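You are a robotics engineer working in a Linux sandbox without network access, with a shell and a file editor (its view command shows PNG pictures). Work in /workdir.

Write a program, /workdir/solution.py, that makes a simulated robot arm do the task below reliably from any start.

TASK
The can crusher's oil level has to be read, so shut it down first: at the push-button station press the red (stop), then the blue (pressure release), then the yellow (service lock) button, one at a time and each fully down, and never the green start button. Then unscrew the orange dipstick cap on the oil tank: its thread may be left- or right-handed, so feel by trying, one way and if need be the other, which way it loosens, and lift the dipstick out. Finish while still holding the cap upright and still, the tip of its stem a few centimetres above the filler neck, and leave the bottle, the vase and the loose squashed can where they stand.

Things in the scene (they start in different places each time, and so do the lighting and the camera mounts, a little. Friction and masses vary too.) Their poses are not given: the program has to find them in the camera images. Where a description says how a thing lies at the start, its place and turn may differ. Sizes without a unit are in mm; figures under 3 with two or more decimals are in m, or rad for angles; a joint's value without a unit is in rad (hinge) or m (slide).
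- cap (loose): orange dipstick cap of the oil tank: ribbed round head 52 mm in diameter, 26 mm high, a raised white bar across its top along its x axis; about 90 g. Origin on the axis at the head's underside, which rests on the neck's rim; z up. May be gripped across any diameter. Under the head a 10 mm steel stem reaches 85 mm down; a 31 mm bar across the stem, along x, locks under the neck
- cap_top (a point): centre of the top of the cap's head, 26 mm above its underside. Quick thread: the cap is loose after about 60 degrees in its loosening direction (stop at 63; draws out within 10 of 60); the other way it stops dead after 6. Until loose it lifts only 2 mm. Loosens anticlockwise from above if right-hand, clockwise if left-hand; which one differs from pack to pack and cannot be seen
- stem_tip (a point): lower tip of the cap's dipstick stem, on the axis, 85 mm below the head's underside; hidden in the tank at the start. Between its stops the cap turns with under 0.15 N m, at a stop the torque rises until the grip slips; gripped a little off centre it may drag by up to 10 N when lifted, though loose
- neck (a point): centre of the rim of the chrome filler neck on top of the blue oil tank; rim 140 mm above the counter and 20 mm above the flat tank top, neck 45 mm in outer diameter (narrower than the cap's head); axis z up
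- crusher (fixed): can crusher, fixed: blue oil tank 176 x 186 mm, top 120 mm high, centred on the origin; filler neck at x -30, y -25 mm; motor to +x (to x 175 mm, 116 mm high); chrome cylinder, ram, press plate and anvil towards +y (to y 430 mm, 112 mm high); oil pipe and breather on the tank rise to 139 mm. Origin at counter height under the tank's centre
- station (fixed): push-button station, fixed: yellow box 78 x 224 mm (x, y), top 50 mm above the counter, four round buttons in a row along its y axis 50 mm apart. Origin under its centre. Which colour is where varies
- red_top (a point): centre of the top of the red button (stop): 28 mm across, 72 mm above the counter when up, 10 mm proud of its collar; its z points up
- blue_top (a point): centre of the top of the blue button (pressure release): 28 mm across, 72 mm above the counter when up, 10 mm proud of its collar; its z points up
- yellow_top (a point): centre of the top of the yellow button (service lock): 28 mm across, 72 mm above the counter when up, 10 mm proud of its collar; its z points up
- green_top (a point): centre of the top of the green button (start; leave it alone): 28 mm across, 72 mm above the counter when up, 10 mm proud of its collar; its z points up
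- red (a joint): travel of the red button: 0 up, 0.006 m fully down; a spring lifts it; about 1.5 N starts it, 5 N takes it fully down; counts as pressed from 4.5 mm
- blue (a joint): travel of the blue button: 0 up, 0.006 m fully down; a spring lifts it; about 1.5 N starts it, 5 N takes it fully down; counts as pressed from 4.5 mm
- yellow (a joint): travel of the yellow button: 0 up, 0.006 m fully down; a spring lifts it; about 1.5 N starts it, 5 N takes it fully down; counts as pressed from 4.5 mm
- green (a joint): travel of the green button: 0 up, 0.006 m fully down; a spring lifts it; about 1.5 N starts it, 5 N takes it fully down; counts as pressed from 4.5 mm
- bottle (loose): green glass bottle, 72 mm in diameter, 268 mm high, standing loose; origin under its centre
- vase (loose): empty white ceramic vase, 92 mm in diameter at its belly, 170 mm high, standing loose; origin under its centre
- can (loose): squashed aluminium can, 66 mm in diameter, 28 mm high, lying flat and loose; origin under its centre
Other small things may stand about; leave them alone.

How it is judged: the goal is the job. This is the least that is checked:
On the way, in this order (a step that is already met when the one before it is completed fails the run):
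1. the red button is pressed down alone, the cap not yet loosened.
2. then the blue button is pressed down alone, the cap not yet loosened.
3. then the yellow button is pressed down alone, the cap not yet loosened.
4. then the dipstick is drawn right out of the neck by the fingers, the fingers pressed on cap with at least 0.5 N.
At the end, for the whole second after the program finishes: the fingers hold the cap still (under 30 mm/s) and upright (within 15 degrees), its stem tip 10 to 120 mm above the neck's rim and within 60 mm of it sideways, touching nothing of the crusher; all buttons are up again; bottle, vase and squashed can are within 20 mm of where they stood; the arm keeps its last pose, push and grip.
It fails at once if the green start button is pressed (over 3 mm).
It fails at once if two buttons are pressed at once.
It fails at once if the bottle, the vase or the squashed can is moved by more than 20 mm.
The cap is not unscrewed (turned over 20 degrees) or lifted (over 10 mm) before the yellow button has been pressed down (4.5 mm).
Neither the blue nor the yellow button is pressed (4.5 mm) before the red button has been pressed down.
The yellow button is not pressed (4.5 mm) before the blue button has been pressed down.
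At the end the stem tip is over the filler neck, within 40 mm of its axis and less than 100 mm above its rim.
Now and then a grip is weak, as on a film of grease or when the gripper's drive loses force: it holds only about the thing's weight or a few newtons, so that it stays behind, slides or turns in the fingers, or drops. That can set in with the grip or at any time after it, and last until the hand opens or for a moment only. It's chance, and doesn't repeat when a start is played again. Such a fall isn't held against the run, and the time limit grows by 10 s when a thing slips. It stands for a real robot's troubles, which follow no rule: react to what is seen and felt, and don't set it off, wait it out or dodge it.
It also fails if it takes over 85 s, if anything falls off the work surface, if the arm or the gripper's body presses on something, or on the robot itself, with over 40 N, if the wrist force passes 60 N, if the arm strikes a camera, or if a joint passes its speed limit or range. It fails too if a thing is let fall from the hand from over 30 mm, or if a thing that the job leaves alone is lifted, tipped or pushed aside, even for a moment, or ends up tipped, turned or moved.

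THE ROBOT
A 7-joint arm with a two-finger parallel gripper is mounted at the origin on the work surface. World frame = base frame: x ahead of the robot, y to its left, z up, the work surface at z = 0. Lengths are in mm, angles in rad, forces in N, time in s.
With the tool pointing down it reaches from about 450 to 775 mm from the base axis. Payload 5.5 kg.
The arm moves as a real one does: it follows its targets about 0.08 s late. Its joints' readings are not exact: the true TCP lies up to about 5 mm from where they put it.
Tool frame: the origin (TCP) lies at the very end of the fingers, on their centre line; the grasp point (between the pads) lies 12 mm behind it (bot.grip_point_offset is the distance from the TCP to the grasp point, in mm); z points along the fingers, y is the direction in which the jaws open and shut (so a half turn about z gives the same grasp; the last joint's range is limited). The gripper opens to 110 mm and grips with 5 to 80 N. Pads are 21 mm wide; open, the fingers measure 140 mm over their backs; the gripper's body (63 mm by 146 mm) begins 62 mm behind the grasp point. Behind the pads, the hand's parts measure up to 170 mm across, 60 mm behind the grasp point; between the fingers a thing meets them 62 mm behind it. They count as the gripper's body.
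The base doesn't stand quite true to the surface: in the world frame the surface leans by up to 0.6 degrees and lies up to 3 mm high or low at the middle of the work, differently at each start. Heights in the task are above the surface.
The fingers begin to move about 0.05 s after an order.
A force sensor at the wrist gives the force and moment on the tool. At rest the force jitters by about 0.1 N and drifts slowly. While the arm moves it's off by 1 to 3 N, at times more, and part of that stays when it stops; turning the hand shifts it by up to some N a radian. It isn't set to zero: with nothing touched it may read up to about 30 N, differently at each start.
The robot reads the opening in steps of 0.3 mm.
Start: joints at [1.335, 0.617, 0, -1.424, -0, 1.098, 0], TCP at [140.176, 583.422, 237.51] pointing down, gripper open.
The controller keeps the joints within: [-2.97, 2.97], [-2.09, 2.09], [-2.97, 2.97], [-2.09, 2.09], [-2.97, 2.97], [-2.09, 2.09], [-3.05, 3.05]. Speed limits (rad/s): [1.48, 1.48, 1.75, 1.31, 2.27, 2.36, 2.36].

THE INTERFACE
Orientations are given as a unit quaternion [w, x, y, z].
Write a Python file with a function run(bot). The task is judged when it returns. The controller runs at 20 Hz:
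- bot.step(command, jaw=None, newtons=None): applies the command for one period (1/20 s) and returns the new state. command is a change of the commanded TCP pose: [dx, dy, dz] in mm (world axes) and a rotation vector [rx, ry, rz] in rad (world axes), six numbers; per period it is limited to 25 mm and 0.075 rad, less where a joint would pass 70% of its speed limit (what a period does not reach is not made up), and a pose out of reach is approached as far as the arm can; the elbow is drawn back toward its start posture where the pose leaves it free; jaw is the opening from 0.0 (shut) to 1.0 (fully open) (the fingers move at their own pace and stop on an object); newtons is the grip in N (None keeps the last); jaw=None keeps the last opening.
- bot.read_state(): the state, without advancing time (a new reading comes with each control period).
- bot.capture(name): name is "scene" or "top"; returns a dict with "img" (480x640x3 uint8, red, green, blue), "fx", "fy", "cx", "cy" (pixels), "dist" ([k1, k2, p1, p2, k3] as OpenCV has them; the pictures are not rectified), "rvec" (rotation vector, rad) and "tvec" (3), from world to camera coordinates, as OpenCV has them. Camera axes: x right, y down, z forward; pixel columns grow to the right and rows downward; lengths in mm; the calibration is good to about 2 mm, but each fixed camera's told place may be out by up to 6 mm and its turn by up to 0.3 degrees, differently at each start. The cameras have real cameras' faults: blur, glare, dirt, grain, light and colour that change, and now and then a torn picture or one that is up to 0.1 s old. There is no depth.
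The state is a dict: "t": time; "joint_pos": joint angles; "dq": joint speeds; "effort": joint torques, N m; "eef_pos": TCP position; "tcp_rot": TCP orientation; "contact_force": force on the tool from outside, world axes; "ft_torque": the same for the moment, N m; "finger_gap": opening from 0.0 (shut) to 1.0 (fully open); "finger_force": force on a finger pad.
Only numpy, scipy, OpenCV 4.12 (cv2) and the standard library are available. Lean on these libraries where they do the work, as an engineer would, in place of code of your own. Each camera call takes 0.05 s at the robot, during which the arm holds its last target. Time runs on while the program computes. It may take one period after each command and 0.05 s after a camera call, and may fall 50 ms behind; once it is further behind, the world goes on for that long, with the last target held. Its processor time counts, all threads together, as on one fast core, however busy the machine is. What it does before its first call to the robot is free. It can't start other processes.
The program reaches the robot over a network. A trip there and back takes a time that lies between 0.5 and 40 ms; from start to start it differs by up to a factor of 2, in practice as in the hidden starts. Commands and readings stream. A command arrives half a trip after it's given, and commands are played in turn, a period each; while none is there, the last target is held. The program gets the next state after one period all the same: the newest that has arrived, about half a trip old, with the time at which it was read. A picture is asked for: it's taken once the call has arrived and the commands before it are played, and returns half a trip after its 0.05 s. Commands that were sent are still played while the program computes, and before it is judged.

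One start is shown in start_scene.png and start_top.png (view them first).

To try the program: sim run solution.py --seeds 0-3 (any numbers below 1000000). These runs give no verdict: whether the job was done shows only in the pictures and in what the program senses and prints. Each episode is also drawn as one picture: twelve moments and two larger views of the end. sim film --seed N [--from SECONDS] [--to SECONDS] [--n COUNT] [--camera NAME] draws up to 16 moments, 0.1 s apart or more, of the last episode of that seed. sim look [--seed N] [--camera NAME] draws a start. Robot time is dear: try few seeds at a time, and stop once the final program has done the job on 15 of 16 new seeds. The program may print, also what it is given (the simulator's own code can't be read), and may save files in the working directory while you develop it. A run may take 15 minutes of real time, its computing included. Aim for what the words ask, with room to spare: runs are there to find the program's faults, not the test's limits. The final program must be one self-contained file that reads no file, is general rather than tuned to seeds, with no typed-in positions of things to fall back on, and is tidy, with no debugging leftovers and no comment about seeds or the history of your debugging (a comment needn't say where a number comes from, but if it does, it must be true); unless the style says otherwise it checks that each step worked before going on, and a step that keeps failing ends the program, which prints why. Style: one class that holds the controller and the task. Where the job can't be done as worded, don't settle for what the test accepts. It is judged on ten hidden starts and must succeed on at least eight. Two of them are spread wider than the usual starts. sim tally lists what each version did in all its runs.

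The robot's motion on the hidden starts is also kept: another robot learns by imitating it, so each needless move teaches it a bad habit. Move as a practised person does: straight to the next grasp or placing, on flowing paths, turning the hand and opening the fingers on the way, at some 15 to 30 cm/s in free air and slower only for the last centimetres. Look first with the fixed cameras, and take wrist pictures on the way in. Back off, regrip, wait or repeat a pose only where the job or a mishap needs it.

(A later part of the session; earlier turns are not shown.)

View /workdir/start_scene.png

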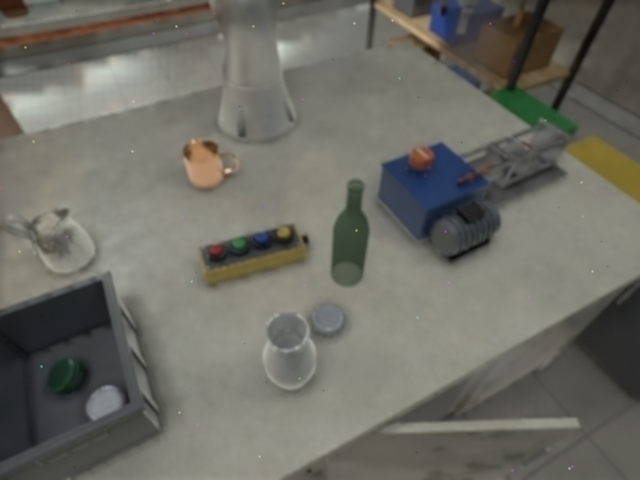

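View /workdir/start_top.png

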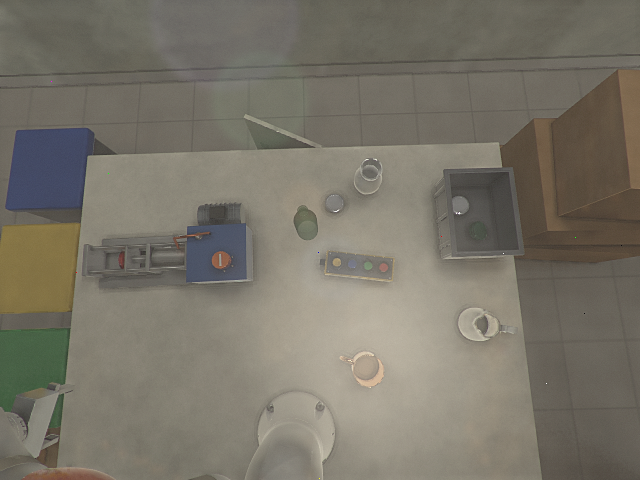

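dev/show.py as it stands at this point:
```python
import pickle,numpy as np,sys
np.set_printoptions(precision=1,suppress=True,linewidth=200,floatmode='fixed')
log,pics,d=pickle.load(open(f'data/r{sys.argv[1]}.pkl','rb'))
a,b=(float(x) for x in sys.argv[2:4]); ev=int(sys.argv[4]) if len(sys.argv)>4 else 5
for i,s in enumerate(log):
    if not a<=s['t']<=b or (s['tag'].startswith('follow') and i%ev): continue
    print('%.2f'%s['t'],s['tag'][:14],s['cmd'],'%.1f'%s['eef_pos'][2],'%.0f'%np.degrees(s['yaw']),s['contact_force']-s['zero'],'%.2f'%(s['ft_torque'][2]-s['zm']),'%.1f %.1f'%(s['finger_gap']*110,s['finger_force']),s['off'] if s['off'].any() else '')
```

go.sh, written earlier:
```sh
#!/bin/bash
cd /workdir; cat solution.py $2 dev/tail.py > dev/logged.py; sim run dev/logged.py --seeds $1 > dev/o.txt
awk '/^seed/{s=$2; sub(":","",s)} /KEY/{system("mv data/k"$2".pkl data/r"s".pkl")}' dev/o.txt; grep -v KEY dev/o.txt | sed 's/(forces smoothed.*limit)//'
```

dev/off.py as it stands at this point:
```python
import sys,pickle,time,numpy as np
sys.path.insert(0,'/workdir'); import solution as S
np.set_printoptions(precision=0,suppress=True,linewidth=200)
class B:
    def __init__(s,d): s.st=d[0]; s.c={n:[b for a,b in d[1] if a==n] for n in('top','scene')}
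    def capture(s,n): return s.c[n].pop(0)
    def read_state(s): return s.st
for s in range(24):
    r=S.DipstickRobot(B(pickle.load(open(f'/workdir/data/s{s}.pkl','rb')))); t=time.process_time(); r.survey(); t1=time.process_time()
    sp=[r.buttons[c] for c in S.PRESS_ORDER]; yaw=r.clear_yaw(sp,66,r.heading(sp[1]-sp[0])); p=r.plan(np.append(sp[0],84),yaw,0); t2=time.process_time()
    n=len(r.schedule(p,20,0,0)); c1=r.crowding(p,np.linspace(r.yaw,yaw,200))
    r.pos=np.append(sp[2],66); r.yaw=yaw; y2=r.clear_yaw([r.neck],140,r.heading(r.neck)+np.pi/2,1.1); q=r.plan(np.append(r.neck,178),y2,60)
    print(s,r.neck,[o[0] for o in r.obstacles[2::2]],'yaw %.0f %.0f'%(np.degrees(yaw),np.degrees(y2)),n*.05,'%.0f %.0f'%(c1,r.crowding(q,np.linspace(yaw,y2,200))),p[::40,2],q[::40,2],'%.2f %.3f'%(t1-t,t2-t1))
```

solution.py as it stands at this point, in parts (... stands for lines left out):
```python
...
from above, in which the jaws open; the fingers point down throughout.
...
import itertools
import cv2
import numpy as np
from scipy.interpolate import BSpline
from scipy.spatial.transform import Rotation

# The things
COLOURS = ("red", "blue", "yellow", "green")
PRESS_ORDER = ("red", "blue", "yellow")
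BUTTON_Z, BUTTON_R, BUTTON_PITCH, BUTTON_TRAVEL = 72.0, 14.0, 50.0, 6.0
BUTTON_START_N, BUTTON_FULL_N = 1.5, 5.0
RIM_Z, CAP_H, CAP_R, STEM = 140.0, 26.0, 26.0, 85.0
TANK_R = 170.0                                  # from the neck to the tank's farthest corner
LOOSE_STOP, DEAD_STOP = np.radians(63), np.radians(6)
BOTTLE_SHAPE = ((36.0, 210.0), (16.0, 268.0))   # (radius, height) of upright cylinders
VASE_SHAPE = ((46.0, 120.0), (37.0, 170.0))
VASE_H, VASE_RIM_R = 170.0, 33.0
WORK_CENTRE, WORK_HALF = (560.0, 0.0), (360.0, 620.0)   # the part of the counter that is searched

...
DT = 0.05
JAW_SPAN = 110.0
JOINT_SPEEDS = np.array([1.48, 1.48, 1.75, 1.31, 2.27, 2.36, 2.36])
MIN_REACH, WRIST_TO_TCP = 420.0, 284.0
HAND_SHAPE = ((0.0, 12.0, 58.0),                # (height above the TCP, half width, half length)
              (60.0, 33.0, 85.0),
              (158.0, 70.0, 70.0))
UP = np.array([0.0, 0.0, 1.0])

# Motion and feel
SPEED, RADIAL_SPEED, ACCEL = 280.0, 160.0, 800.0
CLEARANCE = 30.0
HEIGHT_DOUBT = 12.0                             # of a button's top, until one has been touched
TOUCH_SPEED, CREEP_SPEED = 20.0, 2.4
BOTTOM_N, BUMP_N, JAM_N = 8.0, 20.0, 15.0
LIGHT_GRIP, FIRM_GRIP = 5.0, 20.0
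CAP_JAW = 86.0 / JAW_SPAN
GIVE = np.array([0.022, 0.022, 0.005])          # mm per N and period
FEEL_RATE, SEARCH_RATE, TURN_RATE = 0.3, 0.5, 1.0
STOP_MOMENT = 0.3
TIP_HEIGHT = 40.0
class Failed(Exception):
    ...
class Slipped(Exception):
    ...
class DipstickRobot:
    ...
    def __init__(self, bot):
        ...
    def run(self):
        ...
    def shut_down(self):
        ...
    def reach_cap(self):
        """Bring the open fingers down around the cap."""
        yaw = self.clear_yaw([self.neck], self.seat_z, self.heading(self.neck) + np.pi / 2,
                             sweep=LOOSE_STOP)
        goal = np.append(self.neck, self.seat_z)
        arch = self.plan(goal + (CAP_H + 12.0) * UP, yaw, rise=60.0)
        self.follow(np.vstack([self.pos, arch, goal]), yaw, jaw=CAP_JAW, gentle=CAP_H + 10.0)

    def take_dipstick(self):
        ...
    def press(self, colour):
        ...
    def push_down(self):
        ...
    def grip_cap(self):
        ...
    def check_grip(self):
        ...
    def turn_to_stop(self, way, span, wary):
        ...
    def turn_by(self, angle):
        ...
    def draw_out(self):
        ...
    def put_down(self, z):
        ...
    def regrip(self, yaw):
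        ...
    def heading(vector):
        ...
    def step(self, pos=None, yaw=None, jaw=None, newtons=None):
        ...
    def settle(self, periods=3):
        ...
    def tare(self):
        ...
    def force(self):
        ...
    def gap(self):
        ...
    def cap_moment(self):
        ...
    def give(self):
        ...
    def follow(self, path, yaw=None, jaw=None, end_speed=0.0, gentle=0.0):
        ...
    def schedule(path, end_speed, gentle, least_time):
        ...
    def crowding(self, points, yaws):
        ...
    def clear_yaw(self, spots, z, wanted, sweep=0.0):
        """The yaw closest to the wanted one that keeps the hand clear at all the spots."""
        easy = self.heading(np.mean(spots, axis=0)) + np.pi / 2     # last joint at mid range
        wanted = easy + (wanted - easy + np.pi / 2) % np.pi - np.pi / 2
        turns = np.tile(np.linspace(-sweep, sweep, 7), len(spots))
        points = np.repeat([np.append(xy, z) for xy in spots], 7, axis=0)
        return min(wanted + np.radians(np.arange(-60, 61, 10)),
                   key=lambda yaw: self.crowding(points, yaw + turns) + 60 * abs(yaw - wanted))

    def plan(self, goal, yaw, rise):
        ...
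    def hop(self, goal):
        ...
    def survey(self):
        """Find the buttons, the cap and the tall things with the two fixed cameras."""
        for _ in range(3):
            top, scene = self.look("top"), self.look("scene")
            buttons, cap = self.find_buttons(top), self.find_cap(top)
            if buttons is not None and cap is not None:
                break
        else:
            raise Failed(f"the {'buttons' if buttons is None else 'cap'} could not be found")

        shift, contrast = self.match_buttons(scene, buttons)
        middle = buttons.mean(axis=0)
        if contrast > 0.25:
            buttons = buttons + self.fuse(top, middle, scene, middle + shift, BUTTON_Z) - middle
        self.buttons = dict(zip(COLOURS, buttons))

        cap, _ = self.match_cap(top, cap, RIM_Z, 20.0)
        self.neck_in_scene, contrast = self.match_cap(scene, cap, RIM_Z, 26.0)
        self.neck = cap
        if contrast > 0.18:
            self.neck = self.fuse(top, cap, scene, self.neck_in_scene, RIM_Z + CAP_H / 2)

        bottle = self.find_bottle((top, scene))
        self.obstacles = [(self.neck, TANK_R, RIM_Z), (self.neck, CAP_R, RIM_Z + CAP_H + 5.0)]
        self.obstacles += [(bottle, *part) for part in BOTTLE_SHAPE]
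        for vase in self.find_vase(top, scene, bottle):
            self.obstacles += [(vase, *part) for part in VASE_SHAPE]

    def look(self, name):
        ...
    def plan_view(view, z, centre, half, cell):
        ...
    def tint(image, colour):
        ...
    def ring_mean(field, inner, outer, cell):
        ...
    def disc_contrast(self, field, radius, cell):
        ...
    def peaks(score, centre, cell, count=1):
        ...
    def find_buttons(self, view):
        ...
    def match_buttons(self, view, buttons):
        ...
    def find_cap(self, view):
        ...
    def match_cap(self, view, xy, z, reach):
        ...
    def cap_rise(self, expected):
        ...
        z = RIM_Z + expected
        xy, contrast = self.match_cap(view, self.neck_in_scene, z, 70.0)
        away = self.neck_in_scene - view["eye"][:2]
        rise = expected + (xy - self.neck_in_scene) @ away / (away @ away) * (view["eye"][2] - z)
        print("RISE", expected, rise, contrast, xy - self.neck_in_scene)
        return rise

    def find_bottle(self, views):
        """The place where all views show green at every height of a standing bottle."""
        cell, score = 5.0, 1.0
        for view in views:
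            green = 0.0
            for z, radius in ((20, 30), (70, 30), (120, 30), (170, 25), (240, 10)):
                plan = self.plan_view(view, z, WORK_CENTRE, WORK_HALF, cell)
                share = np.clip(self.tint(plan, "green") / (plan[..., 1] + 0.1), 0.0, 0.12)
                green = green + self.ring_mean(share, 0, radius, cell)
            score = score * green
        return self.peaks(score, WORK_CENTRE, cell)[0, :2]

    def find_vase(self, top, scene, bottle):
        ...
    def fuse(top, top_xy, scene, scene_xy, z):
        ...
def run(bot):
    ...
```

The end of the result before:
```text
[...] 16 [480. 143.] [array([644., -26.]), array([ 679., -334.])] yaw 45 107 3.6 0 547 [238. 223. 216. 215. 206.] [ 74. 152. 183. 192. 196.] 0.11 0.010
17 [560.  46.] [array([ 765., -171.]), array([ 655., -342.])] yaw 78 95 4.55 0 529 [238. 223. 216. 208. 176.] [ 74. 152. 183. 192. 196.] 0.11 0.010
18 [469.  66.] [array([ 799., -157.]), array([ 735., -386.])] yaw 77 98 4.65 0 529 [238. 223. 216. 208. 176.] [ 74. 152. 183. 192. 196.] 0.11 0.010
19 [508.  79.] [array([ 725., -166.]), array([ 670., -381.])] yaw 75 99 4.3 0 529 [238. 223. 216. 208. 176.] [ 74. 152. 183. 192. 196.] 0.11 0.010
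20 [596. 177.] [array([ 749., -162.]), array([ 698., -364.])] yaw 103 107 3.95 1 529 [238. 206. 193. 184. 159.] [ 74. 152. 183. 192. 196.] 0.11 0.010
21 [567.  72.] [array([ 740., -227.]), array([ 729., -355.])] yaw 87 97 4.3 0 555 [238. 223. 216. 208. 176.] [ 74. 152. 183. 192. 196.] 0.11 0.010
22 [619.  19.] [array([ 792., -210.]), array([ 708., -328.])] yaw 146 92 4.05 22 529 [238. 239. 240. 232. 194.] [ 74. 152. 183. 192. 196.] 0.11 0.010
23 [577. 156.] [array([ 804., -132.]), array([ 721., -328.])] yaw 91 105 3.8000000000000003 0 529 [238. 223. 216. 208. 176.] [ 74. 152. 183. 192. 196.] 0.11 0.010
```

```bash
cd /workdir; python3 - <<'E'
s=open('solution.py').read()
def rep(a,b):
    global s
    assert s.count(a)==1,a; s=s.replace(a,b)
rep("TANK_R = 170.0                                  # from the neck to the tank's farthest corner","TANK_Z, TANK_R = 120.0, 128.0                   # top, and from the middle to a corner")
rep("CLEARANCE = 30.0","CLEARANCE = 25.0")
rep("+ 60 * abs(yaw","+ 200 * abs(yaw")
rep("goal + (CAP_H + 12.0) * UP","goal + (CAP_H + CLEARANCE) * UP")
rep("[(self.neck, TANK_R, RIM_Z), (self.neck, CAP_R, RIM_Z + CAP_H + 5.0)]","[(self.find_tank(top), TANK_R, RIM_Z), (self.neck, CAP_R, RIM_Z + CAP_H)]")
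rep("    def find_bottle(",'''    def find_tank(self, view):
        """The middle of the blue tank top around the neck."""
        cell, border = 5.0, 20
        blue = self.tint(self.plan_view(view, TANK_Z, self.neck, (160.0, 160.0), cell), "blue")
        score = self.ring_mean(np.clip(blue, 0.0, 0.1), 0, border * cell, cell)
        return self.peaks(score[border:-border, border:-border], self.neck, cell)[0, :2]

    def find_bottle(''')
open('solution.py','w').write(s)
E
sed -i 's/r.obstacles\[2::2\]/r.obstacles[0:1]/; s/o\[0\] for/o[0]-r.neck for/; s/r.neck,178/r.neck,191/' dev/off.py; python3 dev/off.py; dev/go.sh 4-5; python3 dev/show.py 4 3.5 30
```

```text
0 [489. -18.] [array([46., 12.])] yaw 73 88 4.6000000000000005 0 0 [238. 223. 216. 208. 176.] [ 74. 152. 183. 193. 205.] 0.11 0.010
1 [455.  48.] [array([20., 34.])] yaw 99 96 4.25 0 0 [238. 223. 216. 208. 176.] [ 74. 152. 183. 193. 205.] 0.10 0.010
2 [468. 181.] [array([37., 14.])] yaw 85 111 3.5500000000000003 0 0 [238. 223. 216. 208. 176.] [ 74. 152. 183. 193. 205.] 0.11 0.010
3 [466.  41.] [array([35., 18.])] yaw 93 95 4.8500000000000005 0 0 [238. 223. 216. 208. 176.] [ 74. 152. 183. 193. 205.] 0.11 0.010
4 [520. 145.] [array([24., 25.])] yaw 104 106 3.8000000000000003 0 0 [238. 206. 193. 184. 159.] [ 74. 152. 183. 193. 205.] 0.11 0.010
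5 [524. 237.] [array([33., 10.])] yaw 91 114 3.5 0 0 [238. 206. 193. 184. 159.] [ 74. 152. 183. 193. 205.] 0.11 0.010
6 [539. 123.] [array([33.,  6.])] yaw 107 103 4.7 0 0 [238. 223. 216. 215. 206.] [ 74. 152. 183. 193. 205.] 0.11 0.010
7 [443. 223.] [array([36., 12.])] yaw 80 117 4.0 3 0 [238. 206. 193. 184. 159.] [ 74. 152. 183. 193. 205.] 0.11 0.010
8 [391. 179.] [array([28., 28.])] yaw 88 115 4.15 7 0 [238. 206. 193. 184. 159.] [ 74. 152. 183. 193. 205.] 0.11 0.010
9 [502. 106.] [array([26., 31.])] yaw 81 102 4.0 0 0 [238. 223. 216. 208. 176.] [ 74. 152. 183. 193. 205.] 0.11 0.013
10 [647. 125.] [array([29.,  9.])] yaw 80 101 4.3 0 0 [238. 206. 193. 184. 159.] [ 74. 152. 183. 193. 205.] 0.11 0.010
11 [492.  49.] [array([44., 13.])] yaw 107 96 4.3500000000000005 0 0 [238. 223. 216. 208. 176.] [ 74. 152. 183. 193. 205.] 0.11 0.010
12 [504. 198.] [array([29., 21.])] yaw 95 111 4.25 0 0 [238. 206. 193. 184. 159.] [ 74. 152. 183. 193. 205.] 0.11 0.010
13 [619.  78.] [array([35., 12.])] yaw 88 97 4.4 0 0 [238. 223. 216. 208. 176.] [ 74. 152. 183. 193. 205.] 0.10 0.010
14 [492. 210.] [array([31., 13.])] yaw 81 113 3.3000000000000003 0 0 [238. 206. 193. 184. 159.] [ 74. 152. 183. 193. 205.] 0.10 0.010
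15 [510. 157.] [array([20., 28.])] yaw 90 107 4.0 10 0 [238. 206. 193. 184. 159.] [ 74. 152. 183. 193. 205.] 0.10 0.010
16 [480. 143.] [array([31., 15.])] yaw 85 107 3.5 0 0 [238. 223. 216. 208. 176.] [ 74. 152. 183. 193. 205.] 0.11 0.010
17 [560.  46.] [array([29., 22.])] yaw 78 95 4.55 0 0 [238. 223. 216. 208. 176.] [ 74. 152. 183. 193. 205.] 0.11 0.010
18 [469.  66.] [array([38., 13.])] yaw 77 98 4.65 0 0 [238. 223. 216. 208. 176.] [ 74. 152. 183. 193. 205.] 0.11 0.010
19 [508.  79.] [array([36., 13.])] yaw 75 99 4.3 0 0 [238. 223. 216. 208. 176.] [ 74. 152. 183. 193. 205.] 0.11 0.010
20 [596. 177.] [array([22., 25.])] yaw 103 107 3.95 0 0 [238. 206. 193. 184. 159.] [ 74. 152. 183. 193. 205.] 0.11 0.010
21 [567.  72.] [array([38., 13.])] yaw 87 97 4.3 0 0 [238. 223. 216. 208. 176.] [ 74. 152. 183. 193. 205.] 0.11 0.010
22 [619.  19.] [array([20., 26.])] yaw 86 92 4.05 0 0 [238. 223. 216. 208. 176.] [ 74. 152. 183. 193. 205.] 0.11 0.010
23 [577. 156.] [array([33.,  7.])] yaw 91 105 3.75 0 0 [238. 206. 193. 184. 159.] [ 74. 152. 183. 193. 205.] 0.11 0.010
seed 4: ran (17.53 s, 0.07 s of it while the program computed)
  peaks : {'wrist_N': 12.54, 'joint_speed': 0.44}
  printed:
    RISE 124.99999999999997 121.71966353450485 0.19839628040790558 [ 2.9773406  -4.05308077]
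    Done: crusher shut down, dipstick held above the neck.
seed 5: ran (16.99 s, 0.08 s of it while the program computed)
  peaks : {'wrist_N': 10.82, 'joint_speed': 0.46}
  printed:
    RISE 125.0 122.19597487510597 0.14959925413131714 [-2.18811294 -8.13043061]
    Done: crusher shut down, dipstick held above the neck.
seed 4 drawn, picture: /workdir/pics/film_27_4.png
seed 5 drawn, picture: /workdir/pics/film_27_5.png
2 run
3.68 follow<shut_do [ 442.4 -180.1  147.2] 153.4 104 [-7.2 -0.6 -1.4] 0.07 0.6 0.0 
3.93 follow<shut_do [ 433.5 -232.2  111.5] 122.9 104 [-7.3 -2.6 -2.0] 0.06 0.6 0.0 
4.18 follow<shut_do [ 431.8 -240.9   84.0] 87.7 104 [-7.2 -1.8 -4.0] 0.06 0.6 0.0 
4.23 push_down<pres [ 431.8 -240.9   83.0] 84.8 104 [-6.3 -0.5 -3.8] 0.04 0.6 0.0 
4.28 push_down<pres [ 431.8 -240.9   82.0] 83.3 104 [-6.4 -0.3 -3.4] 0.06 0.6 0.0 
4.33 push_down<pres [ 431.8 -240.9   81.0] 82.3 104 [-6.6  0.1 -2.5] 0.06 0.6 0.0 
4.38 push_down<pres [ 431.8 -240.9   80.0] 81.3 104 [-6.9 -0.1 -2.3] 0.05 0.6 0.0 
4.43 push_down<pres [ 431.8 -240.9   79.0] 80.4 104 [-6.6 -0.6 -2.0] 0.05 0.6 0.0 
4.48 push_down<pres [ 431.8 -240.9   78.0] 79.4 104 [-7.0 -0.1 -2.4] 0.07 0.6 0.0 
4.53 push_down<pres [ 431.8 -240.9   77.0] 78.4 104 [-6.5 -0.0 -2.3] 0.07 0.6 0.0 
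4.58 push_down<pres [ 431.8 -240.9   76.0] 77.4 104 [-6.9  0.2 -2.4] 0.05 0.6 0.0 
4.63 push_down<pres [ 431.8 -240.9   75.0] 76.4 104 [-6.3  0.0 -1.8] 0.05 0.6 0.0 
4.68 push_down<pres [ 431.8 -240.9   74.0] 75.4 104 [-6.8 -0.4 -0.8] 0.06 0.6 0.8 
4.73 push_down<pres [ 431.8 -240.9   73.0] 74.4 104 [-7.0 -0.0  0.2] 0.05 0.6 1.1 
4.78 push_down<pres [ 431.8 -240.9   72.0] 73.4 104 [-7.7 -0.1  1.5] 0.07 0.6 1.4 
4.83 push_down<pres [ 431.8 -240.9   71.0] 72.4 104 [-7.3  0.3  1.8] 0.05 0.6 1.7 
4.88 push_down<pres [ 431.8 -240.9   70.4] 71.5 104 [-7.9  0.2  1.8] 0.04 0.6 2.0 
4.93 push_down<pres [ 431.8 -240.9   70.3] 70.7 104 [-7.8  0.2  2.1] 0.07 0.6 2.2 
4.98 push_down<pres [ 431.8 -240.9   70.1] 70.4 104 [-8.0  0.4  2.5] 0.07 0.6 2.3 
5.03 push_down<pres [ 431.8 -240.9   70.0] 70.2 104 [-8.1  0.5  2.5] 0.04 0.6 2.3 
5.08 push_down<pres [ 431.8 -240.9   69.9] 70.1 104 [-8.0  0.8  2.4] 0.04 0.6 2.3 
5.13 push_down<pres [ 431.8 -240.9   69.8] 70.0 104 [-8.0  0.6  2.8] 0.02 0.6 2.4 
5.18 push_down<pres [ 431.8 -240.9   69.7] 69.9 104 [-8.1  0.6  2.5] 0.04 0.6 2.4 
5.23 push_down<pres [ 431.8 -240.9   69.5] 69.8 104 [-8.7  0.7  6.2] 0.05 0.6 4.2 
5.43 follow<shut_do [ 431.5 -239.5   82.1] 76.3 104 [-6.5 -1.2 -2.9] 0.07 0.6 0.0 
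5.68 follow<shut_do [ 421.4 -200.2   95.9] 93.7 104 [-5.7 -2.0 -0.3] 0.07 0.6 0.0 
5.93 follow<shut_do [ 408.6 -150.4   88.9] 92.6 104 [-7.5  1.5 -2.1] 0.06 0.6 0.0 
6.13 push_down<pres [ 407.0 -144.3   79.4] 81.3 104 [-6.8  0.8 -3.5] 0.08 0.6 0.0 
6.18 push_down<pres [ 407.0 -144.3   78.4] 79.8 104 [-6.9  0.0 -2.3] 0.05 0.6 0.0 
6.23 push_down<pres [ 407.0 -144.3   77.4] 78.7 104 [-6.7 -0.3 -2.2] 0.05 0.6 0.0 
6.28 push_down<pres [ 407.0 -144.3   76.4] 77.7 104 [-7.5 -0.5 -1.9] 0.07 0.6 0.0 
6.33 push_down<pres [ 407.0 -144.3   75.4] 76.7 104 [-7.4 -0.2 -2.0] 0.06 0.6 0.0 
6.38 push_down<pres [ 407.0 -144.3   74.4] 75.7 104 [-6.7 -0.6 -0.9] 0.06 0.6 0.7 
6.43 push_down<pres [ 407.0 -144.3   73.4] 74.8 104 [-7.6 -0.4 -0.5] 0.04 0.6 1.0 
6.48 push_down<pres [ 407.0 -144.3   72.4] 73.8 104 [-7.9 -0.3  0.4] 0.06 0.6 1.3 
6.53 push_down<pres [ 407.0 -144.3   71.4] 72.8 104 [-7.4 -0.3  0.9] 0.06 0.6 1.6 
6.58 push_down<pres [ 407.0 -144.3   70.7] 71.8 104 [-8.0 -0.1  1.2] 0.05 0.6 1.8 
6.63 push_down<pres [ 407.0 -144.3   70.6] 71.1 104 [-7.8 -0.5  1.6] 0.06 0.6 2.0 
6.68 push_down<pres [ 407.0 -144.3   70.5] 70.7 104 [-8.0 -0.2  2.1] 0.05 0.6 2.1 
6.73 push_down<pres [ 407.0 -144.3   70.4] 70.6 104 [-7.8  0.1  2.2] 0.03 0.6 2.2 
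6.78 push_down<pres [ 407.0 -144.3   70.3] 70.5 104 [-8.1 -0.0  2.3] 0.06 0.6 2.2 
6.83 push_down<pres [ 407.0 -144.3   70.1] 70.3 104 [-8.0 -0.1  2.4] 0.04 0.6 2.2 
6.88 push_down<pres [ 407.0 -144.3   70.0] 70.2 104 [-7.9 -0.1  2.5] 0.05 0.6 2.3 
6.93 push_down<pres [ 407.0 -144.3   69.9] 70.1 104 [-7.8  0.1  2.6] 0.05 0.6 2.3 
6.98 push_down<pres [ 407.0 -144.3   69.8] 70.0 104 [-7.8 -0.2  2.8] 0.04 0.6 2.3 
7.03 push_down<pres [ 407.0 -144.3   69.7] 69.9 104 [-8.2 -0.1  2.7] 0.05 0.6 2.4 
7.08 push_down<pres [ 407.0 -144.3   69.5] 69.8 104 [-8.3  0.0  4.5] 0.04 0.6 3.4 
7.13 push_down<pres [ 407.0 -144.3   69.4] 69.7 104 [-9.4 -0.1  9.3] 0.02 0.6 5.6 
7.18 follow<shut_do [ 407.0 -144.3   70.7] 69.7 104 [-9.2 -0.7  8.1] 0.04 0.6 5.4 
7.43 follow<shut_do [ 409.4 -153.2   92.0] 86.2 104 [-7.4  2.3 -1.7] 0.07 0.6 0.0 
7.68 follow<shut_do [ 418.4 -188.3   90.4] 94.4 104 [-5.4 -1.9  0.0] 0.07 0.6 0.0 
7.88 push_down<pres [ 419.5 -192.5   79.7] 81.7 104 [-5.2 -0.6 -2.9] 0.06 0.6 0.0 
7.93 push_down<pres [ 419.5 -192.5   78.7] 80.1 104 [-6.9  0.5 -2.5] 0.06 0.6 0.0 
7.98 push_down<pres [ 419.5 -192.5   77.7] 79.1 104 [-6.7  0.6 -2.2] 0.05 0.6 0.0 
8.03 push_down<pres [ 419.5 -192.5   76.7] 78.1 104 [-6.6  0.3 -1.6] 0.07 0.6 0.0 
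8.08 push_down<pres [ 419.5 -192.5   75.7] 77.1 104 [-6.8 -0.4 -2.3] 0.05 0.6 0.0 
8.13 push_down<pres [ 419.5 -192.5   74.7] 76.1 104 [-6.8 -0.3 -2.3] 0.07 0.6 0.0 
8.18 push_down<pres [ 419.5 -192.5   73.7] 75.1 104 [-7.2 -0.6 -0.6] 0.05 0.6 0.9 
8.23 push_down<pres [ 419.5 -192.5   72.7] 74.1 104 [-7.1 -0.1  0.5] 0.06 0.6 1.2 
8.28 push_down<pres [ 419.5 -192.5   71.7] 73.1 104 [-7.5  0.2  1.3] 0.05 0.6 1.4 
8.33 push_down<pres [ 419.5 -192.5   70.7] 72.1 104 [-7.9  0.8  1.4] 0.05 0.6 1.7 
8.38 push_down<pres [ 419.5 -192.5   70.1] 71.2 104 [-8.1 -0.1  1.5] 0.04 0.6 2.0 
8.43 push_down<pres [ 419.5 -192.5   70.0] 70.4 104 [-7.9 -0.1  1.8] 0.05 0.6 2.2 
8.48 push_down<pres [ 419.5 -192.5   69.9] 70.1 104 [-8.5 -0.2  2.4] 0.05 0.6 2.3 
8.53 push_down<pres [ 419.5 -192.5   69.7] 70.0 104 [-8.3 -0.1  2.7] 0.06 0.6 2.3 
8.58 push_down<pres [ 419.5 -192.5   69.6] 69.8 104 [-8.3  0.0  2.7] 0.06 0.6 2.4 
8.63 push_down<pres [ 419.5 -192.5   69.5] 69.7 104 [-8.9 -0.0  5.0] 0.03 0.6 3.5 
8.68 push_down<pres [ 419.5 -192.5   69.4] 69.7 104 [-9.5  0.6  9.0] 0.03 0.6 5.4 
8.93 follow<reach_c [ 419.7 -191.2   93.9] 82.7 104 [-6.0  0.2 -4.1] 0.06 2.8 0.0 
9.18 follow<reach_c [ 425.4 -159.8  146.6] 133.3 104 [-8.5 -1.2 -0.1] 0.05 12.5 0.0 
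9.43 follow<reach_c [436.5 -98.8 176.5] 170.5 105 [-7.7  0.6 -1.7] 0.08 28.8 0.0 
9.68 follow<reach_c [453.5 -32.8 188.8] 186.4 105 [-7.2 -0.7 -0.4] 0.07 49.8 0.0 
9.93 follow<reach_c [476.1  32.4 195.8] 193.8 105 [-6.3 -1.9 -2.2] 0.05 72.8 0.0 
10.18 follow<reach_c [501.5  96.1 206.0] 203.3 105 [-7.2  0.4 -1.4] 0.06 85.8 0.0 
10.43 follow<reach_c [518.5 140.9 203.1] 206.4 105 [-6.5  3.1 -1.0] 0.06 86.1 0.0 
10.68 follow<reach_c [520.0 145.1 177.9] 184.5 106 [-7.5 -0.6 -3.0] 0.07 86.1 0.0 
10.93 follow<reach_c [520.0 145.1 160.5] 165.3 106 [-6.4  0.2 -2.1] 0.06 86.1 0.0 
11.18 follow<reach_c [520.0 145.1 144.3] 148.0 106 [-6.9 -1.0 -3.0] 0.07 86.1 0.0 
11.28 tare<grip_cap [520.0 145.1 142.9] 143.5 106 [-7.1 -0.4 -3.4] 0.06 86.1 0.0 
11.33 tare<grip_cap [520.0 145.1 142.9] 142.9 106 [-6.9 -0.3 -2.7] 0.07 86.1 0.0 
11.38 tare<grip_cap [520.0 145.1 142.9] 142.8 106 [-7.1  0.1 -2.0] 0.04 86.1 0.0 
11.43 grip_cap<take_ [520.0 145.1 142.9] 142.8 106 [0.2 0.1 0.7] 0.01 86.1 0.0 
11.48 grip_cap<take_ [520.0 145.1 142.9] 142.9 106 [0.4 0.4 0.6] -0.01 76.9 0.0 
11.53 grip_cap<take_ [520.0 145.1 142.9] 142.9 106 [ 0.4 -0.9  4.7] -0.08 60.3 2.8 
11.58 grip_cap<take_ [520.0 145.1 142.9] 143.0 106 [  0.5 -10.8   9.3] -0.12 57.3 5.0 
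11.63 grip_cap<take_ [520.3 143.9 142.9] 143.1 106 [ 0.0 -9.5  8.4] -0.10 56.7 5.0 
11.68 grip_cap<take_ [520.5 142.8 143.0] 143.1 106 [ 0.5 -9.8  8.1] -0.09 55.3 5.0 
11.73 grip_cap<take_ [520.7 141.9 143.0] 143.1 106 [  1.0 -10.0   7.5] -0.09 53.1 5.0 
11.78 grip_cap<take_ [520.8 141.5 143.0] 143.1 106 [ 0.3 -2.9  4.3] -0.03 52.0 5.0 
11.83 grip_cap<take_ [520.8 141.5 143.1] 143.1 106 [ 0.1 -1.3  3.1] -0.01 51.5 20.0 
11.88 grip_cap<take_ [520.8 141.5 143.1] 143.1 106 [ 0.2 -0.4  2.8] -0.01 51.5 20.0 
11.93 turn_by<turn_t [520.8 141.5 143.1] 143.1 106 [ 0.3 -0.6  2.7] -0.02 51.5 20.0 
11.98 turn_by<turn_t [520.8 141.5 143.1] 143.1 106 [ 1.2 -1.5  2.4] -0.05 51.5 20.0 
12.03 turn_by<turn_t [520.8 141.4 143.1] 143.1 107 [ 1.7 -3.3  2.0] -0.05 51.5 20.0 [0.0 0.0]
12.08 turn_by<turn_t [520.8 141.4 143.1] 143.1 108 [ 2.2 -4.0  2.0] -0.08 51.5 20.0 [0.2 0.1]
12.13 turn_by<turn_t [520.8 141.3 143.1] 143.1 109 [ 2.4 -4.9  1.8] -0.10 51.5 20.0 [0.3 0.1]
12.18 turn_by<turn_t [520.9 141.2 143.1] 143.2 110 [ 2.7 -5.5  2.2] -0.10 51.5 20.0 [0.5 0.2]
12.23 turn_by<turn_t [520.9 141.1 143.1] 143.2 110 [ 3.1 -6.0  1.2] -0.11 51.5 20.0 [0.8 0.3]
12.28 turn_by<turn_t [521.0 141.0 143.1] 143.2 111 [ 3.1 -6.6  1.4] -0.12 51.5 20.0 [1.0 0.4]
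12.33 turn_by<turn_t [521.0 140.8 143.1] 143.2 112 [ 3.6 -7.1  1.8] -0.12 51.5 20.0 [1.3 0.6]
12.38 turn_by<turn_t [521.1 140.7 143.1] 143.2 113 [ 4.1 -8.3  2.3] -0.13 51.5 20.0 [1.7 0.8]
12.43 turn_by<turn_t [521.2 140.5 143.1] 143.2 114 [ 3.2 -7.4  0.9] -0.24 51.5 20.0 [2.1 1.0]
12.48 turn_by<turn_t [521.2 140.3 143.1] 143.2 115 [ 2.4 -5.8  0.7] -0.47 51.5 20.0 [2.4 1.1]
12.53 turn_by<turn_t [521.2 140.3 143.1] 143.2 116 [ 1.9 -4.6  1.5] -0.52 51.5 20.0 [2.2 1.0]
12.58 turn_by<turn_t [521.2 140.3 143.1] 143.1 114 [ 2.0 -3.0  0.8] -0.16 51.5 20.0 [2.0 0.9]
12.63 turn_by<turn_t [521.2 140.3 143.1] 143.1 112 [ 1.3 -2.1  1.5] -0.02 51.5 20.0 [1.9 0.7]
12.68 turn_by<turn_t [521.2 140.3 143.1] 143.1 111 [0.9 0.0 1.3] -0.01 51.5 20.0 [1.8 0.7]
12.73 turn_by<turn_t [521.2 140.3 143.1] 143.1 110 [-0.4  0.3  1.4] 0.01 51.5 20.0 [1.9 0.7]
12.78 turn_by<turn_t [521.2 140.4 143.1] 143.1 109 [0.1 0.0 1.9] 0.03 51.5 20.0 [1.9 0.6]
12.83 turn_by<turn_t [521.2 140.4 143.1] 143.1 107 [0.2 0.2 1.5] 0.02 51.5 20.0 [1.9 0.5]
12.88 turn_by<turn_t [521.1 140.5 143.1] 143.2 105 [0.0 0.4 2.1] 0.03 51.5 20.0 [1.9 0.4]
12.93 turn_by<turn_t [521.1 140.6 143.1] 143.2 102 [-0.8 -0.4  2.5] 0.02 51.5 20.0 [1.9 0.4]
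12.98 turn_by<turn_t [521.1 140.7 143.2] 143.2 99 [0.2 0.2 3.0] 0.02 51.5 20.0 [2.0 0.3]
13.03 turn_by<turn_t [521.1 140.8 143.2] 143.2 96 [0.3 0.7 2.9] 0.01 51.5 20.0 [2.0 0.2]
13.08 turn_by<turn_t [521.1 140.9 143.2] 143.2 93 [-0.5  1.0  2.5] 0.00 51.5 20.0 [2.0 0.1]
13.13 turn_by<turn_t [521.1 141.0 143.2] 143.2 90 [-0.2  0.0  1.5] 0.00 51.5 20.0 [ 2.0 -0.0]
13.18 turn_by<turn_t [521.1 141.1 143.2] 143.2 88 [0.6 0.6 2.1] 0.00 51.5 20.0 [ 2.0 -0.1]
13.23 turn_by<turn_t [521.1 141.2 143.2] 143.2 85 [-0.4  1.2  2.2] -0.00 51.5 20.0 [ 2.0 -0.2]
13.28 turn_by<turn_t [521.1 141.3 143.2] 143.2 82 [-0.3  2.0  3.2] 0.00 51.5 20.0 [ 2.0 -0.3]
13.33 turn_by<turn_t [521.1 141.4 143.2] 143.2 79 [-2.0  1.5  3.6] -0.01 51.5 20.0 [ 2.0 -0.4]
13.38 turn_by<turn_t [521.1 141.6 143.2] 143.3 76 [-1.2  2.1  2.9] -0.01 51.5 20.0 [ 2.0 -0.5]
13.43 turn_by<turn_t [521.2 141.7 143.2] 143.3 73 [0.3 2.0 3.1] -0.02 51.5 20.0 [ 2.0 -0.6]
13.48 turn_by<turn_t [521.2 141.8 143.2] 143.3 70 [-0.7  1.1  3.1] -0.02 51.5 20.0 [ 2.1 -0.7]
13.53 turn_by<turn_t [521.2 141.9 143.2] 143.3 68 [0.1 0.9 2.8] -0.03 51.5 20.0 [ 2.0 -0.8]
13.58 turn_by<turn_t [521.3 142.0 143.3] 143.3 65 [-0.6  1.5  2.7] -0.03 51.5 20.0 [ 2.0 -0.9]
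13.63 turn_by<turn_t [521.3 142.1 143.3] 143.3 62 [-0.5  1.8  3.0] -0.02 51.5 20.0 [ 2.0 -1.0]
13.68 turn_by<turn_t [521.4 142.2 143.3] 143.3 59 [-1.0  2.1  3.4] -0.03 51.5 20.0 [ 2.0 -1.1]
13.73 turn_by<turn_t [521.4 142.4 143.3] 143.3 56 [-0.4  0.9  3.3] -0.04 51.5 20.0 [ 2.0 -1.2]
13.78 turn_by<turn_t [521.5 142.5 143.3] 143.4 53 [-0.6  1.0  3.5] -0.05 51.5 20.0 [ 1.9 -1.3]
13.83 turn_by<turn_t [521.5 142.5 143.3] 143.4 50 [0.6 1.1 3.4] -0.04 51.5 20.0 [ 1.8 -1.3]
13.88 turn_by<turn_t [521.6 142.6 143.3] 143.4 48 [0.3 1.3 2.9] -0.06 51.5 20.0 [ 1.8 -1.4]
13.93 turn_by<turn_t [521.6 142.6 143.3] 143.4 46 [3.1 2.7 0.0] -0.03 51.5 20.0 [ 1.8 -1.4]
13.98 turn_by<turn_t [521.7 142.7 143.3] 143.4 45 [ 4.9  3.8 -0.5] 0.02 51.5 19.9 [ 1.9 -1.6]
14.03 turn_by<turn_t [521.8 142.8 143.3] 143.4 44 [ 5.9  4.0 -1.5] 0.03 51.5 19.9 [ 2.0 -1.8]
14.08 turn_by<turn_t [521.9 142.9 143.3] 143.5 43 [ 7.3  4.9 -2.1] 0.02 51.5 19.9 [ 2.1 -2.1]
14.13 turn_by<turn_t [522.1 143.0 143.3] 143.5 43 [ 7.2  4.7 -1.6] 0.02 51.5 19.9 [ 2.3 -2.5]
14.18 turn_by<turn_t [522.3 143.1 143.3] 143.5 42 [ 6.5  2.9 -1.5] 0.15 51.5 19.9 [ 2.5 -2.9]
14.23 turn_by<turn_t [522.5 143.2 143.3] 143.5 41 [ 5.9  1.8 -0.8] 0.36 51.5 19.9 [ 2.5 -3.2]
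14.28 turn_by<turn_t [522.5 143.1 143.3] 143.4 40 [ 5.3  1.1 -0.8] 0.40 51.5 19.9 [ 2.6 -2.9]
14.33 turn_by<turn_t [522.5 143.1 143.3] 143.4 42 [ 3.6  1.7 -0.6] 0.09 51.5 19.9 [ 2.6 -2.6]
14.38 turn_by<turn_t [522.5 143.0 143.3] 143.4 43 [2.7 2.0 0.7] -0.02 51.5 20.0 [ 2.7 -2.4]
14.43 draw_out<take_ [522.5 143.0 143.8] 143.4 45 [1.7 0.0 0.5] -0.03 51.5 20.0 [ 2.7 -2.4]
14.48 draw_out<take_ [522.5 143.0 144.3] 143.7 45 [ 1.3  0.5 -0.3] -0.08 51.5 20.0 [ 2.7 -2.4]
14.53 draw_out<take_ [522.5 143.0 144.8] 144.1 45 [1.2 0.5 0.1] -0.04 51.5 20.0 [ 2.7 -2.4]
14.58 draw_out<take_ [522.5 143.0 145.3] 144.6 45 [ 1.1  0.7 -0.1] -0.06 51.5 20.0 [ 2.7 -2.4]
14.63 draw_out<take_ [522.5 143.0 145.8] 145.1 45 [ 0.9  0.8 -0.1] -0.07 51.5 20.0 [ 2.7 -2.4]
14.68 draw_out<take_ [522.5 143.0 146.3] 145.6 45 [ 0.9  0.9 -0.6] -0.06 51.5 20.0 [ 2.7 -2.4]
14.73 draw_out<take_ [522.5 143.0 146.8] 146.1 45 [ 1.0  0.8 -0.6] -0.06 51.5 20.0 [ 2.7 -2.4]
14.78 draw_out<take_ [522.5 143.0 147.3] 146.6 45 [ 1.1  0.4 -0.8] -0.06 51.5 20.0 [ 2.7 -2.4]
14.83 draw_out<take_ [522.5 143.0 147.8] 147.1 45 [ 1.0  0.4 -0.4] -0.06 51.5 20.0 [ 2.7 -2.4]
14.88 draw_out<take_ [522.5 143.0 149.5] 147.7 45 [ 1.5  1.0 -2.0] -0.07 51.5 20.0 [ 2.7 -2.4]
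14.93 draw_out<take_ [522.6 143.0 152.4] 149.0 45 [ 1.2  1.0 -2.2] -0.05 51.5 20.0 [ 2.7 -2.4]
14.98 draw_out<take_ [522.6 143.0 156.5] 151.4 45 [ 1.1  1.2 -2.0] -0.07 51.5 20.0 [ 2.7 -2.4]
15.03 draw_out<take_ [522.6 143.0 161.8] 155.0 45 [ 0.6  0.4 -2.0] -0.07 51.5 20.0 [ 2.7 -2.4]
15.08 draw_out<take_ [522.6 143.0 168.3] 159.9 45 [ 0.1  0.3 -2.6] -0.08 51.5 20.0 [ 2.7 -2.4]
15.13 draw_out<take_ [522.6 143.0 176.0] 165.9 45 [ 1.2  1.3 -2.9] -0.10 51.5 20.0 [ 2.7 -2.4]
15.18 draw_out<take_ [522.6 143.0 184.0] 173.1 45 [ 0.1 -0.0 -2.9] -0.09 51.5 20.0 [ 2.7 -2.4]
15.23 draw_out<take_ [522.6 143.0 192.0] 180.9 45 [ 1.2 -0.5 -0.3] -0.07 51.5 20.0 [ 2.7 -2.4]
15.28 draw_out<take_ [522.6 143.0 200.0] 188.9 45 [ 0.7 -0.7  0.2] -0.09 51.5 20.0 [ 2.7 -2.4]
15.33 draw_out<take_ [522.6 143.0 208.0] 197.0 45 [ 2.3 -0.6 -1.4] -0.08 51.5 20.0 [ 2.7 -2.4]
15.38 draw_out<take_ [522.6 143.0 216.0] 205.0 45 [ 1.9  0.3 -0.4] -0.08 51.5 20.0 [ 2.7 -2.4]
15.43 draw_out<take_ [522.6 143.0 224.0] 213.0 45 [ 0.5  0.2 -0.2] -0.08 51.5 20.0 [ 2.7 -2.4]
15.48 draw_out<take_ [522.6 143.0 232.0] 221.0 45 [-0.4  0.3 -0.1] -0.08 51.5 20.0 [ 2.7 -2.4]
15.53 draw_out<take_ [522.6 143.0 240.0] 229.0 45 [ 0.3 -0.5 -0.9] -0.06 51.5 20.0 [ 2.7 -2.4]
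15.58 draw_out<take_ [522.6 143.0 247.5] 237.0 45 [ 0.6  0.2 -0.1] -0.07 51.5 20.0 [ 2.7 -2.4]
15.63 draw_out<take_ [522.6 143.0 253.9] 244.6 45 [ 0.2 -0.4  0.7] -0.07 51.5 20.0 [ 2.7 -2.4]
15.68 draw_out<take_ [522.6 143.0 259.2] 251.4 45 [0.3 0.0 1.1] -0.08 51.5 20.0 [ 2.7 -2.4]
15.73 draw_out<take_ [522.6 143.0 263.3] 257.1 45 [ 0.7 -0.6  0.5] -0.06 51.5 20.0 [ 2.7 -2.4]
15.78 draw_out<take_ [522.6 143.0 266.3] 261.7 45 [0.4 0.0 0.8] -0.09 51.5 20.0 [ 2.7 -2.4]
15.83 draw_out<take_ [522.6 143.0 267.9] 265.1 45 [-0.0  0.6  0.9] -0.06 51.5 20.0 [ 2.7 -2.4]
15.88 settle<draw_ou [522.6 143.0 267.9] 267.2 45 [ 0.6 -0.4  1.8] -0.06 51.5 20.0 [ 2.7 -2.4]
15.93 settle<draw_ou [522.6 143.0 267.9] 267.9 45 [0.8 0.3 0.0] -0.09 51.5 20.0 [ 2.7 -2.4]
15.98 settle<draw_ou [522.6 143.0 267.9] 267.9 45 [ 0.6  0.2 -0.4] -0.07 51.5 20.0 [ 2.7 -2.4]
16.18 draw_out<take_ [522.6 143.0 267.9] 267.8 45 [ 0.4  0.6 -0.4] -0.07 51.5 20.0 [ 2.7 -2.4]
```

View /workdir/pics/film_27_4.png

```bash
cd /workdir; dev/go.sh 8-13; cat > dev/ends.py <<'E'
import pickle,numpy as np,sys,cv2
ims=[]
for s in sys.argv[1:]:
    log,pics,d=pickle.load(open(f'data/r{s}.pkl','rb')); c=pics[-1][2]
    K=np.array([[c['fx'],0,c['cx']],[0,c['fy'],c['cy']],[0,0,1]])
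    u,v=cv2.projectPoints(np.array([[*d['neck'],215.]]),c['rvec'],c['tvec'],K,c['dist'])[0].ravel()
    im=cv2.getRectSubPix(c['img'],(110,130),(u,v)); im=cv2.resize(im,None,fx=3.4,fy=3.4,interpolation=cv2.INTER_CUBIC)
    im=np.clip(im*(235/np.percentile(im,99.5)),0,255).astype('u1')[:,:,::-1].copy(); cv2.putText(im,s,(5,25),0,.8,(0,255,255),2); ims.append(im)
while len(ims)%4: ims.append(ims[0]*0)
cv2.imwrite('pics/ends.png',np.vstack([np.hstack(ims[i:i+4]) for i in range(0,len(ims),4)]))
E
python3 dev/ends.py 4 5 8 9 10 11 12 13
```

View /workdir/pics/ends.png

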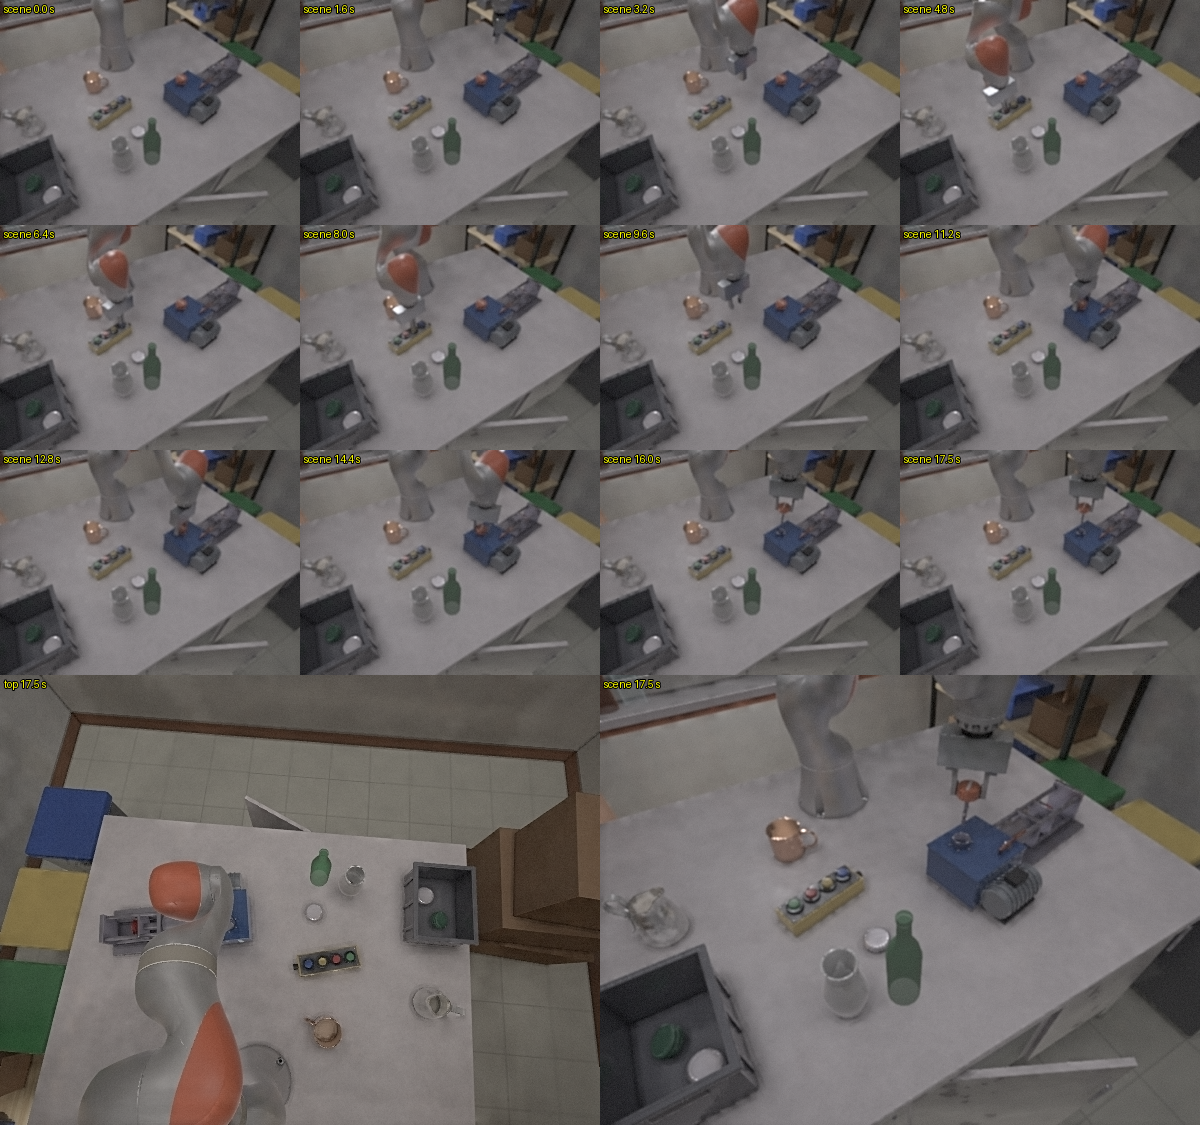

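```text
seed 8: ran (17.35 s, 0.08 s of it while the program computed)
  peaks : {'wrist_N': 16.4, 'joint_speed': 0.43}
  printed:
    RISE 125.00000000000003 124.45752249071163 0.1580456793308258 [-4.81336007 -7.88348866]
    Done: crusher shut down, dipstick held above the neck.
seed 9: ran (17.69 s, 0.08 s of it while the program computed)
  peaks : {'wrist_N': 20.34, 'joint_speed': 0.44}
  printed:
    RISE 125.00000000000003 121.60578849618115 0.18225625157356262 [ -2.57616833 -11.5712247 ]
    Done: crusher shut down, dipstick held above the neck.
seed 10: ran (17.97 s, 0.07 s of it while the program computed)
  peaks : {'wrist_N': 10.17, 'joint_speed': 0.38}
  printed:
    RISE 125.00000000000003 121.8166338196434 0.22256550192832947 [ 2.91463559 -2.9826451 ]
    Done: crusher shut down, dipstick held above the neck.
seed 11: ran (17.77 s, 0.07 s of it while the program computed)
  peaks : {'wrist_N': 10.13, 'joint_speed': 0.45}
  printed:
    RISE 125.0 126.43888891806839 0.07969749718904495 [-15.92598675 -19.35192309]
    Done: crusher shut down, dipstick held above the neck.
seed 12: ran (18.02 s, 0.07 s of it while the program computed)
  peaks : {'wrist_N': 11.88, 'joint_speed': 0.4}
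  printed:
    RISE 125.00000000000003 119.40613063648757 0.09483161568641663 [  1.68160886 -10.15374727]
    Done: crusher shut down, dipstick held above the neck.
seed 13: ran (18.27 s, 0.06 s of it while the program computed)
  peaks : {'wrist_N': 10.17, 'joint_speed': 0.41}
  printed:
    RISE 125.0 123.0078535052901 0.12834599614143372 [-5.18263896 -9.50499639]
    Done: crusher shut down, dipstick held above the neck.
seed 8 drawn, picture: /workdir/pics/film_33_8.png
seed 9 drawn, picture: /workdir/pics/film_33_9.png
seed 10 drawn, picture: /workdir/pics/film_33_10.png
seed 11 drawn, picture: /workdir/pics/film_33_11.png
seed 12 drawn, picture: /workdir/pics/film_33_12.png
seed 13 drawn, picture: /workdir/pics/film_33_13.png
6 run
```

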